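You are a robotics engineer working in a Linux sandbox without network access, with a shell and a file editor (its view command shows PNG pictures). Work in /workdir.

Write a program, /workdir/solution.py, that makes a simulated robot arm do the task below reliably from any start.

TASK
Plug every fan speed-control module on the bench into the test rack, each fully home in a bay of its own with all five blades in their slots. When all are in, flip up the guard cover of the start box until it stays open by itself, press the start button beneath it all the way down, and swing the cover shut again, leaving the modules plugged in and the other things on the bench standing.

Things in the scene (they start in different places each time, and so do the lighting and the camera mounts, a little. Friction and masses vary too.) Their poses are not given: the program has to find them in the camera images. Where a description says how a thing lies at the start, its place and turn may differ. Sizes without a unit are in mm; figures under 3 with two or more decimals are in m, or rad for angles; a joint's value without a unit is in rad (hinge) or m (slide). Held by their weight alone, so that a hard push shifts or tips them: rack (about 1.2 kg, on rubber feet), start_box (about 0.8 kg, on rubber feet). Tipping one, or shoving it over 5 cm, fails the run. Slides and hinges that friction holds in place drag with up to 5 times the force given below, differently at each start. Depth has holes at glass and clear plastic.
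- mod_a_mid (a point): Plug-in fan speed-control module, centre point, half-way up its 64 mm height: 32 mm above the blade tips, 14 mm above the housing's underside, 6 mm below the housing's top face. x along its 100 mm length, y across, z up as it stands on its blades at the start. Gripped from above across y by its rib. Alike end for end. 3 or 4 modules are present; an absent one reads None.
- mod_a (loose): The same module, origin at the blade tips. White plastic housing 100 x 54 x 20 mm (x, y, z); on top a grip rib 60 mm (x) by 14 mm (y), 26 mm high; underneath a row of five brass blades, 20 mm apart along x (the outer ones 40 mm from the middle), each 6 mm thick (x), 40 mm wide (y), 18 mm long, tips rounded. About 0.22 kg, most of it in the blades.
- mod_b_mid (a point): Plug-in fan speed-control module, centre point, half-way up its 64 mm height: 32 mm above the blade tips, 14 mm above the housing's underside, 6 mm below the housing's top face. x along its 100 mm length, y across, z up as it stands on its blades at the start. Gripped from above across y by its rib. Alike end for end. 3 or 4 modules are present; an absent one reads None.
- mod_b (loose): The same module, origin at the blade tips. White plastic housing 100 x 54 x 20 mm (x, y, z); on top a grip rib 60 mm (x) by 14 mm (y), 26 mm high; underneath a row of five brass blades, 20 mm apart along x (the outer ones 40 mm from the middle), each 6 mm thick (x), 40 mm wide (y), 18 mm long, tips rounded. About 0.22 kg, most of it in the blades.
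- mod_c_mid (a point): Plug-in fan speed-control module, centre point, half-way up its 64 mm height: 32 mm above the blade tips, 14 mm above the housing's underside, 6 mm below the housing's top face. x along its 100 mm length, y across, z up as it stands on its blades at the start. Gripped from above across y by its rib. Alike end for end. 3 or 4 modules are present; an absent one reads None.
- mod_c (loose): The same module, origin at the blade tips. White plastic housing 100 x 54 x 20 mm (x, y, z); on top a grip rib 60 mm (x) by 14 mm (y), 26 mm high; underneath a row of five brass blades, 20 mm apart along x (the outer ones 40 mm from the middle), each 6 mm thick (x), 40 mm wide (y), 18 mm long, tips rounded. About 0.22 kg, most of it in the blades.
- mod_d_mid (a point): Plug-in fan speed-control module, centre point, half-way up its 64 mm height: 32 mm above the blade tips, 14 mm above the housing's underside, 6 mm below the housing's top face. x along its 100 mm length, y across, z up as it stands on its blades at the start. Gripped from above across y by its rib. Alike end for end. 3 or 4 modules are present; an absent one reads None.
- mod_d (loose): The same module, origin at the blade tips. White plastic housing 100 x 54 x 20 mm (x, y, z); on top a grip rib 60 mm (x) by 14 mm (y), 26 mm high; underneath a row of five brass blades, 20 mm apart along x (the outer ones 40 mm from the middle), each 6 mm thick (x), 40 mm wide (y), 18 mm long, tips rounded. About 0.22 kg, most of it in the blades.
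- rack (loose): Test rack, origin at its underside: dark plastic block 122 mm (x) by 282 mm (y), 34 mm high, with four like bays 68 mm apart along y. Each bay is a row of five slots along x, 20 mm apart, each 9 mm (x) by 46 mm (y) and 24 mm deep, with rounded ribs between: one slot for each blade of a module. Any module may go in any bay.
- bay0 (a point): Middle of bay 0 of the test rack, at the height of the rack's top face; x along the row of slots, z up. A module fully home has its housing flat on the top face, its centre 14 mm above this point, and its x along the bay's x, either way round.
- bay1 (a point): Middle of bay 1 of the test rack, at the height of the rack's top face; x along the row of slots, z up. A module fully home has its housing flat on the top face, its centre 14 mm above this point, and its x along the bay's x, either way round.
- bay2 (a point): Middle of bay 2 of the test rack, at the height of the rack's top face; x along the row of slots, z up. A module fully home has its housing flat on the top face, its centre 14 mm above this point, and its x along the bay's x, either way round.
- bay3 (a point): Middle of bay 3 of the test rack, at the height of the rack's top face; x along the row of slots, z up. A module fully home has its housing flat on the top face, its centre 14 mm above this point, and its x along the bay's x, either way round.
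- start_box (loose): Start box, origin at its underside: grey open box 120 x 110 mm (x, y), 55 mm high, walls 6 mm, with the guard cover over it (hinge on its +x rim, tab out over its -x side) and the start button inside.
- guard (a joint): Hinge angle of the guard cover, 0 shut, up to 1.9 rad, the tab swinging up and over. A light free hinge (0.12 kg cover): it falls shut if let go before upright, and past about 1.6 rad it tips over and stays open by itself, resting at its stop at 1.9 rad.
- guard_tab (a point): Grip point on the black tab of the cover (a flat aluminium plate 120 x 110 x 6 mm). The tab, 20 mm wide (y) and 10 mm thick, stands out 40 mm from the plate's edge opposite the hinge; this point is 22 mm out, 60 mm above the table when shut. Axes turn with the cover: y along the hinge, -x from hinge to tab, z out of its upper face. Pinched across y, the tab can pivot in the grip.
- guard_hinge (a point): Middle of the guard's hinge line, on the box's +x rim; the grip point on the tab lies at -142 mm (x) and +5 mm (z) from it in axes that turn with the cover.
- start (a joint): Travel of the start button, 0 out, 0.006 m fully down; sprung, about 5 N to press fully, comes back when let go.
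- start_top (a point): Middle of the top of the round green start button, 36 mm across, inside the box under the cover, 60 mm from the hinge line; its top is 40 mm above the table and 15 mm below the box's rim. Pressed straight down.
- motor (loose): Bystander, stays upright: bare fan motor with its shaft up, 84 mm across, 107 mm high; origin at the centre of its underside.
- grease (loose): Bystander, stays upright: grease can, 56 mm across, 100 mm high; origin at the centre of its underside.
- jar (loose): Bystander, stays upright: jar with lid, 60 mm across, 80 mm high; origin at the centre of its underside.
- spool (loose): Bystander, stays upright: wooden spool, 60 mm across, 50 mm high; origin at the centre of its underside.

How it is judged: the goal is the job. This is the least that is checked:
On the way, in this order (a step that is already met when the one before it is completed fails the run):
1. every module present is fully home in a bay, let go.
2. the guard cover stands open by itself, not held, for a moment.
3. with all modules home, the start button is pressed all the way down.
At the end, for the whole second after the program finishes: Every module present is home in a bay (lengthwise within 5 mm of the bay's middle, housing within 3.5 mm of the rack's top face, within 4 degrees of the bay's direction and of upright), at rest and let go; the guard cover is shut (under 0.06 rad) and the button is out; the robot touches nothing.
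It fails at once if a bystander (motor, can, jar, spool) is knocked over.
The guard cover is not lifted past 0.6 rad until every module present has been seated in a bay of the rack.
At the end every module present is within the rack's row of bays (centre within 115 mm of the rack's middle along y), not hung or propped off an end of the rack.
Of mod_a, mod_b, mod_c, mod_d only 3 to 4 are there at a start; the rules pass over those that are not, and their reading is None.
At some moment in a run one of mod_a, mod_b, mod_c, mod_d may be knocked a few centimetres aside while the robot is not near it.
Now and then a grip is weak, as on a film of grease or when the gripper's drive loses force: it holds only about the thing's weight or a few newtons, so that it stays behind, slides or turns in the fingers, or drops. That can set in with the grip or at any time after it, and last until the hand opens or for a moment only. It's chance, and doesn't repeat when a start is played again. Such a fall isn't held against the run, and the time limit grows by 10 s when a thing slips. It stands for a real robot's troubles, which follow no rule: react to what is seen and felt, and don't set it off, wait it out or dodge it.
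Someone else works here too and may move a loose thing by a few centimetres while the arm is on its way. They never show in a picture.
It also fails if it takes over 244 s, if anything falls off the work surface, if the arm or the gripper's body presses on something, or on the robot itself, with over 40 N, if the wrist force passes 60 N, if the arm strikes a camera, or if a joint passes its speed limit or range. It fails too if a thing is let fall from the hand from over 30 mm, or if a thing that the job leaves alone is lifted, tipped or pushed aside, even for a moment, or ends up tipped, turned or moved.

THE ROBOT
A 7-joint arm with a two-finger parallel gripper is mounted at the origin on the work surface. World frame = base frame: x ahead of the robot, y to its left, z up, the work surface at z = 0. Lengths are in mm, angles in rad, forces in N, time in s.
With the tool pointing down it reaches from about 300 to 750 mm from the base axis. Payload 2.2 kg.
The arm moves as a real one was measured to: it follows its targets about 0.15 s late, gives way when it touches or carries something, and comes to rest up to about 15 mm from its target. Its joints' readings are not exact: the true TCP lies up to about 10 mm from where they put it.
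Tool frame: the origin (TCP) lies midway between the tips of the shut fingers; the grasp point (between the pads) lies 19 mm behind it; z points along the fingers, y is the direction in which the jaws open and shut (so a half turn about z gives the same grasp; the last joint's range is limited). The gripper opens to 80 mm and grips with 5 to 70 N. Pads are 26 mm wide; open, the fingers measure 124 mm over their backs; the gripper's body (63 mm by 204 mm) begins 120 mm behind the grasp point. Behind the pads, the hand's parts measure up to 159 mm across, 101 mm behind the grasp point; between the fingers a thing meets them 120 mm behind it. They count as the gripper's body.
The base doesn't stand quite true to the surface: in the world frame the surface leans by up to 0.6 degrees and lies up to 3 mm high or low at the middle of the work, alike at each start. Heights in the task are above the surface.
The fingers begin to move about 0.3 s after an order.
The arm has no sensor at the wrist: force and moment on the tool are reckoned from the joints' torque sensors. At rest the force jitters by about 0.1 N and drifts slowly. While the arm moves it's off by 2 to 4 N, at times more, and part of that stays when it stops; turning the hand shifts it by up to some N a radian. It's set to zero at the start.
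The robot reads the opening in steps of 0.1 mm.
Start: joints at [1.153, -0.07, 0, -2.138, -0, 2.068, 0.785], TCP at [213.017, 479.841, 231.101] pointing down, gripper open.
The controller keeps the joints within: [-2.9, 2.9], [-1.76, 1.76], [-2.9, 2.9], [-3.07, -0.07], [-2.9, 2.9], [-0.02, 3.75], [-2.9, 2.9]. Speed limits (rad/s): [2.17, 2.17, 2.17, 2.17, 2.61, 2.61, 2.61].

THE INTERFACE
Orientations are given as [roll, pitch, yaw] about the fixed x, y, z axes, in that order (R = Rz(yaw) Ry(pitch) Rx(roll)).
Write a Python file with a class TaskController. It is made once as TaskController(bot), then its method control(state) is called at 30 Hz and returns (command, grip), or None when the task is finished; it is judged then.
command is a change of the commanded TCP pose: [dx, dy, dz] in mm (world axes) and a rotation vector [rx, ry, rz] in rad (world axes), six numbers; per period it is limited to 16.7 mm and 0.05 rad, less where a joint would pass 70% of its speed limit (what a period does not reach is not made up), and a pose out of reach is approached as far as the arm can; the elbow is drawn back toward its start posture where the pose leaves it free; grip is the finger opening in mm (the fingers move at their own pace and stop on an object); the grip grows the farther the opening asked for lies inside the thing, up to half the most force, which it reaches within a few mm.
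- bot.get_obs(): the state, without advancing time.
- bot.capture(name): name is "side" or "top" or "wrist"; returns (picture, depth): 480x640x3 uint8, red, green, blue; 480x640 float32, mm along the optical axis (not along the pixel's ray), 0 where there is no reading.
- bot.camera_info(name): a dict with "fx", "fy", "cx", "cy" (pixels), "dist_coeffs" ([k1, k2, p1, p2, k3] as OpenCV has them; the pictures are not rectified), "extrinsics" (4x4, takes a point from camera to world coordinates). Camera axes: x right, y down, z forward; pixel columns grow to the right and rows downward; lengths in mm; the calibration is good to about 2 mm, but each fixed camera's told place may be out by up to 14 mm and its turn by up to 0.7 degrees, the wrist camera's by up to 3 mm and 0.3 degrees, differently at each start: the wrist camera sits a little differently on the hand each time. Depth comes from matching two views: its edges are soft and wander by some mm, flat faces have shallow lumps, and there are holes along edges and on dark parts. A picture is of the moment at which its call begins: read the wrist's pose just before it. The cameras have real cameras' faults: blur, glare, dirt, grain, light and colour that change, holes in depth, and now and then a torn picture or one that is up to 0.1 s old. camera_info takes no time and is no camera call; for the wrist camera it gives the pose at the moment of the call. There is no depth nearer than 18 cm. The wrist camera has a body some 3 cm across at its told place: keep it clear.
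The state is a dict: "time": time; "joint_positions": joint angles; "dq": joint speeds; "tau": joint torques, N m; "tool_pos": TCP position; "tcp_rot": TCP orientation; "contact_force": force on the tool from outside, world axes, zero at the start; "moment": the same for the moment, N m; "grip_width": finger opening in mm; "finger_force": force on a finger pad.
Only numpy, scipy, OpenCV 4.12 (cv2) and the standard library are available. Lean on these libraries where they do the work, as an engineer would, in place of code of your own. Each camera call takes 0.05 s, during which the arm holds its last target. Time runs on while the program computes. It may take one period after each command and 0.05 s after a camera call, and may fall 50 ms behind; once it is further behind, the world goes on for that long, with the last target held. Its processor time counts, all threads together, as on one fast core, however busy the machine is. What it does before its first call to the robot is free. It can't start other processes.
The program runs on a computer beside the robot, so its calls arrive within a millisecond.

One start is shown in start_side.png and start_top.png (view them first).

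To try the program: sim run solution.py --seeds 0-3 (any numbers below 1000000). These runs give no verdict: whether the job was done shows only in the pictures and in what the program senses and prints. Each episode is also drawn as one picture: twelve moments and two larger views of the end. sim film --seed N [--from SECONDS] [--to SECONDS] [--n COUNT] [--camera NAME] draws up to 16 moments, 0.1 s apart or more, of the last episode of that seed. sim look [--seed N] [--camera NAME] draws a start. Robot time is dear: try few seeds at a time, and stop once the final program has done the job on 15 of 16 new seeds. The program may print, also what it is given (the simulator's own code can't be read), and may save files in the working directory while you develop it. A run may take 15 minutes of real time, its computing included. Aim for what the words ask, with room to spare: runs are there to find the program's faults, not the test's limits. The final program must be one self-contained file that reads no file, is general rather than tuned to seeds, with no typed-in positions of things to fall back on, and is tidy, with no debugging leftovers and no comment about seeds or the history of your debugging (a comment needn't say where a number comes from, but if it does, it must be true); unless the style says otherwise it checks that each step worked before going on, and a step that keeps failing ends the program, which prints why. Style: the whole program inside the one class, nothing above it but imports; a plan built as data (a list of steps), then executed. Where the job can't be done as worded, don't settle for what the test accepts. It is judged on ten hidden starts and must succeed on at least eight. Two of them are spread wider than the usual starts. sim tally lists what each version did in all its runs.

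```bash
cd /workdir; ls -la; sim --help; sim run --help; sim film --help; sim look --help; nproc; python3 -V
```

View /workdir/start_side.png

View /workdir/start_top.png

```text
total 692
drwxr-xr-x  3 agent agent   4096 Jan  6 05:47 .
drwxr-xr-x 23 root  root    4096 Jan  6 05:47 ..
drwxr-xr-x  2 agent agent   4096 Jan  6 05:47 pics
-rw-r--r--  1 agent agent 322121 Jan  1  1970 start_side.png
-rw-r--r--  1 agent agent 372004 Jan  1  1970 start_top.png
usage: sim [-h] {run,look,film,tally} ...

positional arguments:
  {run,look,film,tally}

options:
  -h, --help            show this help message and exit
usage: sim run [-h] [--seeds SEEDS] [--film] program

positional arguments:
  program

options:
  -h, --help     show this help message and exit
  --seeds SEEDS
  --film
usage: sim film [-h] [--seed SEED] [--from START] [--to STOP] [--n N]
                [--camera CAMERA]

options:
  -h, --help       show this help message and exit
  --seed SEED
  --from START
  --to STOP
  --n N
  --camera CAMERA
usage: sim look [-h] [--seed SEED] [--camera CAMERA]

options:
  -h, --help       show this help message and exit
  --seed SEED
  --camera CAMERA
4
Python 3.13.15
```

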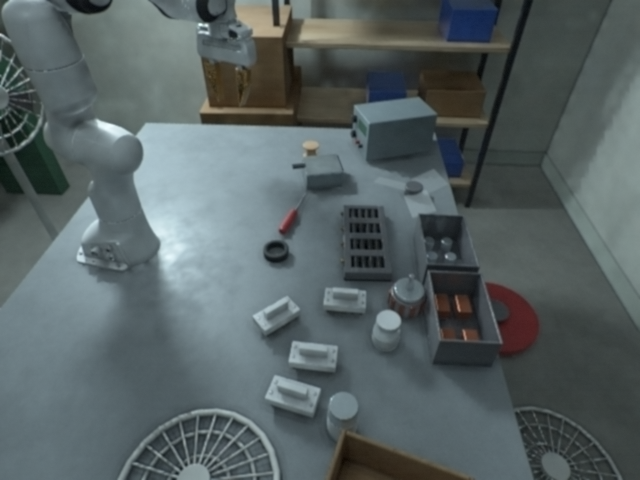

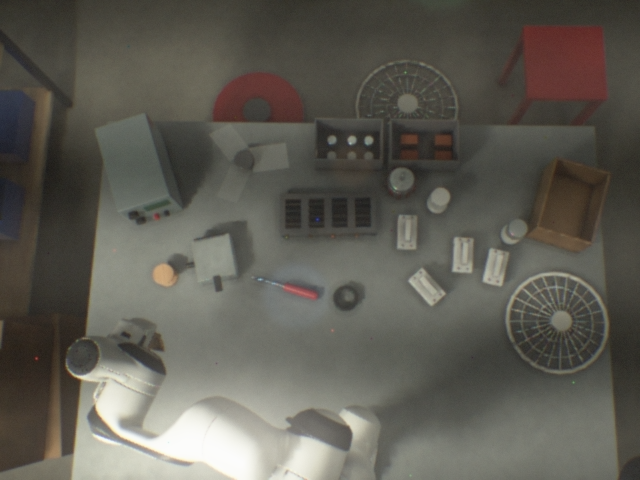

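```bash
cd /workdir; for s in 1 2 3 4 5 6; do sim look --seed $s --camera top; done; sim look --seed 1 --camera wrist; ls pics; sim tally; python3 -c "import cv2,scipy,numpy;print(cv2.__version__,scipy.__version__,numpy.__version__)"; python3 -c "import matplotlib"
```

```text
picture: /workdir/pics/look_1.png
picture: /workdir/pics/look_2.png
picture: /workdir/pics/look_3.png
picture: /workdir/pics/look_4.png
picture: /workdir/pics/look_5.png
picture: /workdir/pics/look_6.png
picture: /workdir/pics/look_7.png
look_1.png
look_2.png
look_3.png
look_4.png
look_5.png
look_6.png
look_7.png
no runs yet
4.12.0 1.16.1 2.3.5
Traceback (most recent call last):
  File "<string>", line 1, in <module>
    import matplotlib
ModuleNotFoundError: No module named 'matplotlib'
```

```bash
cd /workdir; python3 -c "
import cv2,numpy as np
im=[cv2.imread(f'pics/look_{i}.png') for i in range(1,8)]
print([i.shape for i in im])
cv2.imwrite('m.png',np.vstack([np.hstack(im[0:3]),np.hstack(im[3:6])]))"
```

View /workdir/m.png

View /workdir/pics/look_7.png

```text
[(480, 640, 3), (480, 640, 3), (480, 640, 3), (480, 640, 3), (480, 640, 3), (480, 640, 3), (480, 640, 3)]
```

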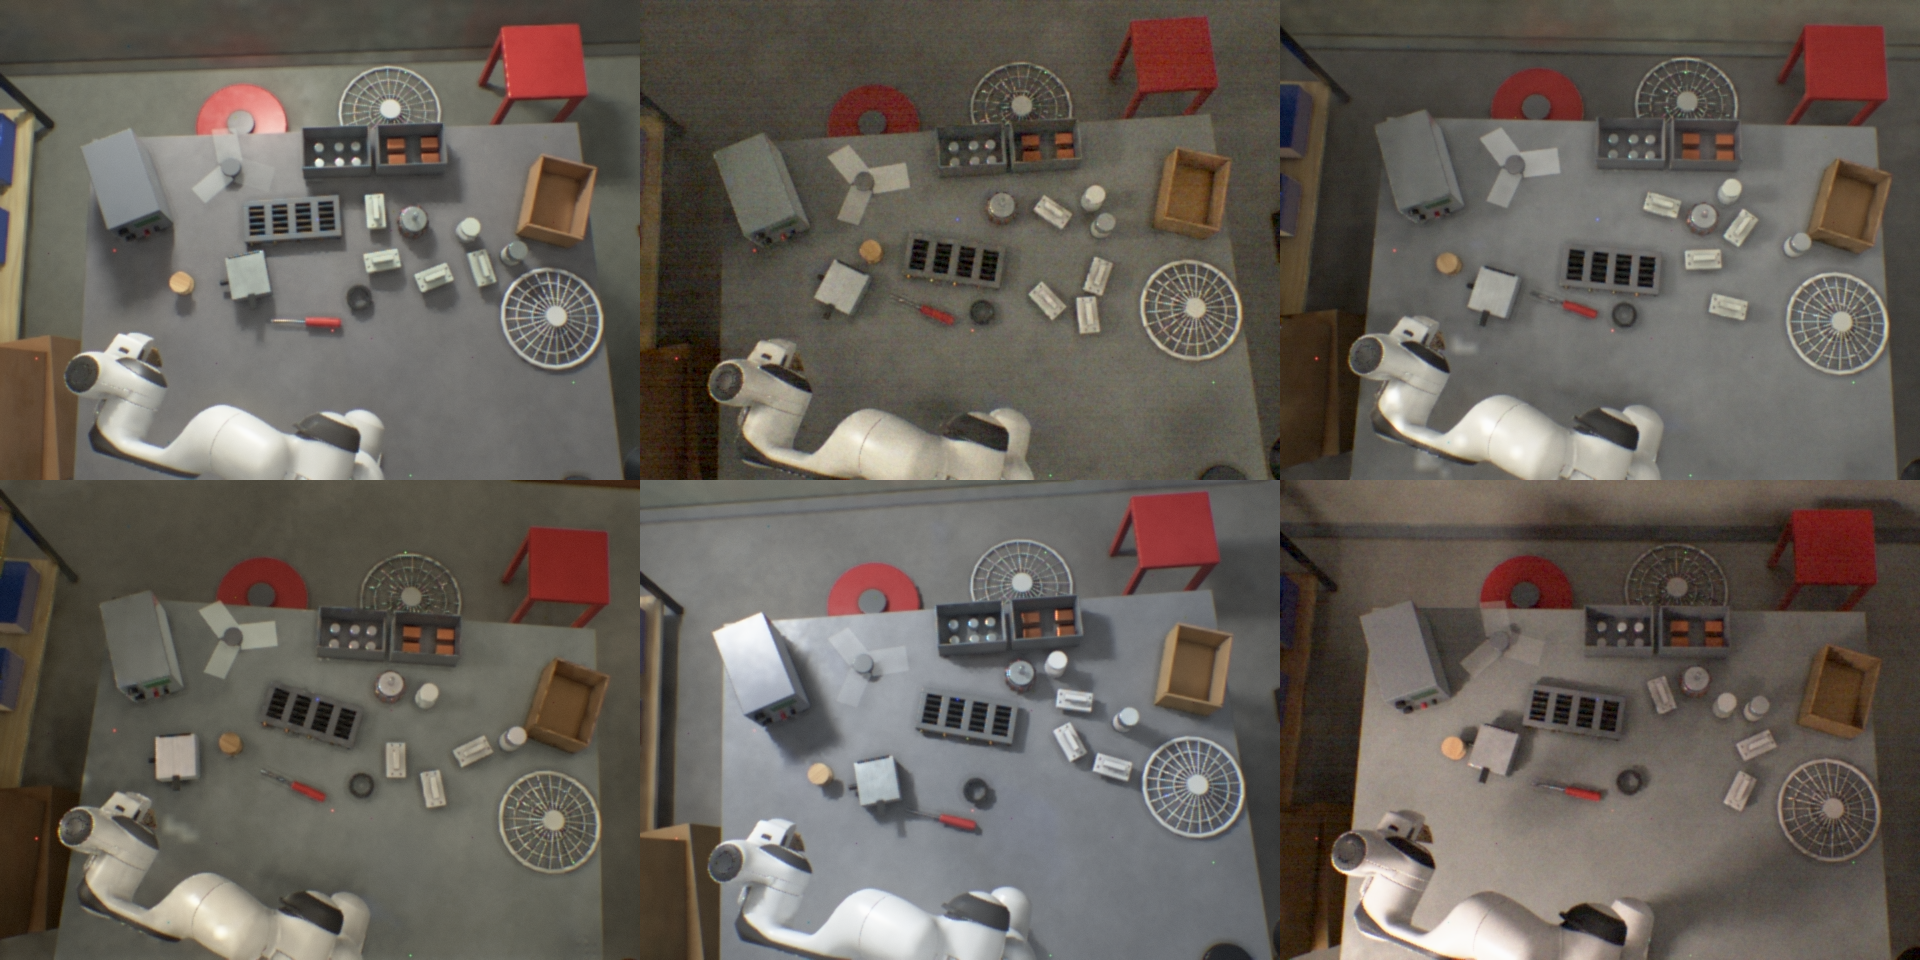

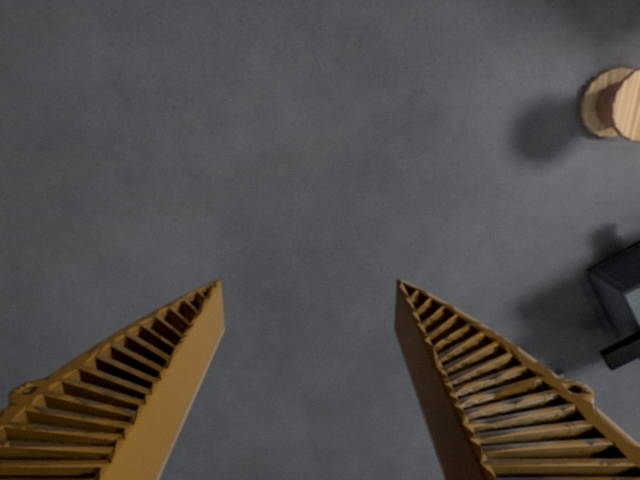

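```bash
cd /workdir; mkdir -p d; cat > probe.py <<'E'
import numpy as np, pickle, time
from scipy.spatial.transform import Rotation as Rot
class TaskController:
    def __init__(s,bot):
        s.bot=bot; s.g=s.run(); s.D={}; s.log=[]
    def control(s,st):
        s.st=st
        return next(s.g,None)
    def cap(s,n,key):
        o=s.bot.get_obs(); i=s.bot.camera_info(n); p,d=s.bot.capture(n); s.D[key]=(p,d,i,o)
    def go(s,p,yaw,T,g=80,w=1.0):
        R=Rot.from_euler('xyz',[np.pi,0,yaw]); rv=(R*s.R.inv()).as_rotvec(); d=np.array(p)-s.p
        n=int(T*30); a0=0
        for k in range(1,n+1+int(w*30)):
            u=min(1,k/n); a=u**3*(10-15*u+6*u*u)
            s.log.append((s.p+d*a,dict(s.st)))
            yield np.r_[d*(a-a0),rv*(a-a0)],g
            a0=a
        s.p=np.array(p,float); s.R=R
        print(p,np.round(np.array(s.st['tool_pos'])-s.p,1),np.round((Rot.from_euler('xyz',s.st['tcp_rot'])*R.inv()).as_rotvec(),4),np.round(s.st['contact_force'],1),s.st['grip_width'],s.st['finger_force'])
    def run(s):
        np.set_printoptions(suppress=True,precision=3)
        print(s.st)
        for n in('top','side','wrist'):
            print(n,s.bot.camera_info(n)); s.cap(n,n)
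        s.cap('top','top2')
        s.p=np.array(s.st['tool_pos']); s.R=Rot.from_euler('xyz',s.st['tcp_rot'])
        E=np.array(s.bot.camera_info('wrist')['extrinsics']); print(s.R.inv().apply(E[:3,3]-s.p), s.R.inv().as_matrix()@E[:3,:3])
        for k,(p,y,g) in enumerate([([430,280,200],0,80),([430,280,130],0,80),([540,0,200],0,80),([540,0,130],0,40),([480,-300,230],0,80),([480,-300,150],0,0),([480,-300,150],-1.4,80)]):
            yield from s.go(p,y,1.5,g)
            s.cap('wrist',f'w{k}'); s.cap('wrist',f'w{k}b'); s.cap('top',f't{k}')
        pickle.dump((s.D,s.log),open(f'd/probe_{int(time.time())}.pk','wb'))
E
time sim run probe.py --seeds 1-2; ls d pics
```

```text
seed 1: ran (20.12 s, 0.07 s of it while the program computed)
  peaks (forces smoothed over 0.04 s; joint_speed as a share of its limit): {'wrist_N': 1.78, 'joint_speed': 0.57}
  printed:
    {'time': 0.0, 'joint_positions': array([ 1.153, -0.067,  0.   , -2.138,  0.   ,  2.068,  0.785]), 'dq': array([-0.001, -0.   ,  0.001,  0.001,  0.001,  0.001,  0.   ]), 'tau': array([  0.135, -28.701,   0.181,  23.103,   0.615,   2.473,  -0.018]), 'tool_pos': array([212.944, 479.687, 229.589]), 'tcp_rot': array([-3.142,  0.003,  1.153]), 'contact_force': array([0., 0., 0.]), 'moment': array([ 0.002, -0.005,  0.001]), 'finger_force': 0.0, 'grip_width': 80.514}
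    top {'fx': 605.0666666666666, 'fy': 605.0666666666666, 'cx': 336.3, 'cy': 253.76666666666665, 'dist_coeffs': array([-0.002,  0.   ,  0.   ,  0.   ,  0.   ]), 'extrinsics': array([[  -0.034,   -0.975,    0.218,  160.614],
           [  -0.999,    0.037,    0.012,   11.881],
           [  -0.02 ,   -0.217,   -0.976, 1730.302],
           [   0.   ,    0.   ,    0.   ,    1.   ]])}
    side {'fx': 423.28, 'fy': 423.28, 'cx': 319.5, 'cy': 239.5, 'dist_coeffs': array([-0.05,  0.06,  0.  ,  0.  ,  0.  ]), 'extrinsics': array([[   0.999,    0.012,   -0.036,  585.619],
           [   0.035,   -0.662,    0.748, -843.844],
           [  -0.015,   -0.749,   -0.662,  819.237],
           [   0.   ,    0.   ,    0.   ,    1.   ]])}
    wrist {'fx': 432.4, 'fy': 432.2, 'cx': 320.5, 'cy': 239.9, 'dist_coeffs': array([-0.028,  0.018,  0.   ,  0.   ,  0.   ]), 'extrinsics': array([[  0.914,  -0.389,  -0.116, 250.312],
           [ -0.406,  -0.876,  -0.26 , 556.181],
           [ -0.001,   0.285,  -0.959, 414.391],
           [  0.   ,   0.   ,   0.   ,   1.   ]])}
    [  84.567    3.117 -185.035] [[-0.    -0.959 -0.282]
     [ 1.     0.    -0.001]
     [ 0.001 -0.282  0.959]]
    [430, 280, 200] [-5.6 -3.6 -0.2] [-0.008  0.008  0.022] [-4.1  0.7 -0.2] 80.00999999999999 0.0
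    [430, 280, 130] [-1.8 -4.4  0.8] [-0.024  0.008  0.022] [-4.1  0.9 -0.2] 80.00999999999999 0.0
    [540, 0, 200] [ 2.  -1.7 -1.6] [-0.013 -0.026 -0.011] [-3.4 -0.1  0.8] 80.00999999999999 0.0
    [540, 0, 130] [-3.7 -2.5  0.9] [-0.018  0.017 -0.009] [-2.9  0.7  1.3] 39.942 0.0
    [480, -300, 230] [ 0.7 -3.1 -1.8] [-0.024 -0.015 -0.01 ] [-4.1  0.8  1.7] 80.00999999999999 0.0
    [480, -300, 150] [-4.3 -0.3  0.7] [-0.003  0.022 -0.01 ] [-4.1  0.4  0.1] 0.504 0.0
    [480, -300, 150] [-4.4 -0.7  0.7] [-0.002  0.022  0.092] [-5.   5.   0.5] 80.00999999999999 0.0
seed 2: ran (20.05 s)
  peaks (forces smoothed over 0.04 s; joint_speed as a share of its limit): {'wrist_N': 1.79, 'joint_speed': 0.57}
  printed:
    {'time': 0.0, 'joint_positions': array([ 1.153, -0.067,  0.   , -2.138, -0.   ,  2.068,  0.785]), 'dq': array([ 0.001,  0.   ,  0.   , -0.001,  0.   ,  0.   ,  0.   ]), 'tau': array([  0.125, -28.756,   0.091,  23.03 ,   0.578,   2.454,  -0.082]), 'tool_pos': array([212.936, 479.702, 229.597]), 'tcp_rot': array([3.142, 0.003, 1.153]), 'contact_force': array([0., 0., 0.]), 'moment': array([ 0.001,  0.003, -0.002]), 'finger_force': 0.0, 'grip_width': 80.514}
    top {'fx': 605.0666666666666, 'fy': 605.0666666666666, 'cx': 336.3, 'cy': 253.76666666666665, 'dist_coeffs': array([-0.002,  0.   ,  0.   ,  0.   ,  0.   ]), 'extrinsics': array([[  -0.069,   -0.973,    0.219,  178.929],
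           [  -0.998,    0.069,   -0.01 ,   24.944],
           [  -0.005,   -0.219,   -0.976, 1744.772],
           [   0.   ,    0.   ,    0.   ,    1.   ]])}
    side {'fx': 423.28, 'fy': 423.28, 'cx': 319.5, 'cy': 239.5, 'dist_coeffs': array([-0.05,  0.06,  0.  ,  0.  ,  0.  ]), 'extrinsics': array([[   0.998,    0.052,   -0.019,  583.901],
           [   0.049,   -0.678,    0.734, -835.091],
           [   0.025,   -0.734,   -0.679,  842.435],
           [   0.   ,    0.   ,    0.   ,    1.   ]])}
    wrist {'fx': 432.4, 'fy': 432.2, 'cx': 320.5, 'cy': 239.9, 'dist_coeffs': array([-0.028,  0.018,  0.   ,  0.   ,  0.   ]), 'extrinsics': array([[  0.914,  -0.389,  -0.116, 250.309],
           [ -0.406,  -0.876,  -0.26 , 556.18 ],
           [ -0.001,   0.285,  -0.959, 414.392],
           [  0.   ,   0.   ,   0.   ,   1.   ]])}
    [  84.56     3.133 -185.026] [[-0.    -0.959 -0.282]
     [ 1.     0.    -0.001]
     [ 0.001 -0.282  0.959]]
    [430, 280, 200] [-5.6 -3.6 -0.2] [-0.008  0.008  0.022] [-1.8 -1.2 -0.3] 80.00999999999999 0.0
    [430, 280, 130] [-1.8 -4.4  0.8] [-0.024  0.008  0.022] [ 0.6 -1.   2.2] 80.00999999999999 0.0
    [540, 0, 200] [ 2.  -1.7 -1.6] [-0.013 -0.026 -0.011] [-2.5 -1.   0.2] 80.00999999999999 0.0
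    [540, 0, 130] [-3.6 -2.5  0.9] [-0.018  0.017 -0.009] [-1.7 -1.9  0.8] 39.942 0.0
    [480, -300, 230] [ 0.7 -3.1 -1.8] [-0.024 -0.015 -0.01 ] [-1.2 -2.   0.1] 80.00999999999999 0.0
    [480, -300, 150] [-4.2 -0.3  0.7] [-0.003  0.022 -0.01 ] [-1.8 -0.3  0.6] 0.504 0.0
    [480, -300, 150] [-4.4 -0.7  0.7] [-0.002  0.022  0.092] [-2.  -0.2  0.1] 80.00999999999999 0.0
seed 1 drawn, picture: /workdir/pics/film_2_1.png
seed 2 drawn, picture: /workdir/pics/film_2_2.png
2 run
d:
probe_1799215544.pk
probe_1799215545.pk

pics:
film_2_1.png
film_2_2.png
look_1.png
look_2.png
look_3.png
look_4.png
look_5.png
look_6.png
look_7.png

real	1m1.637s
user	0m0.048s
sys	0m0.016s
```

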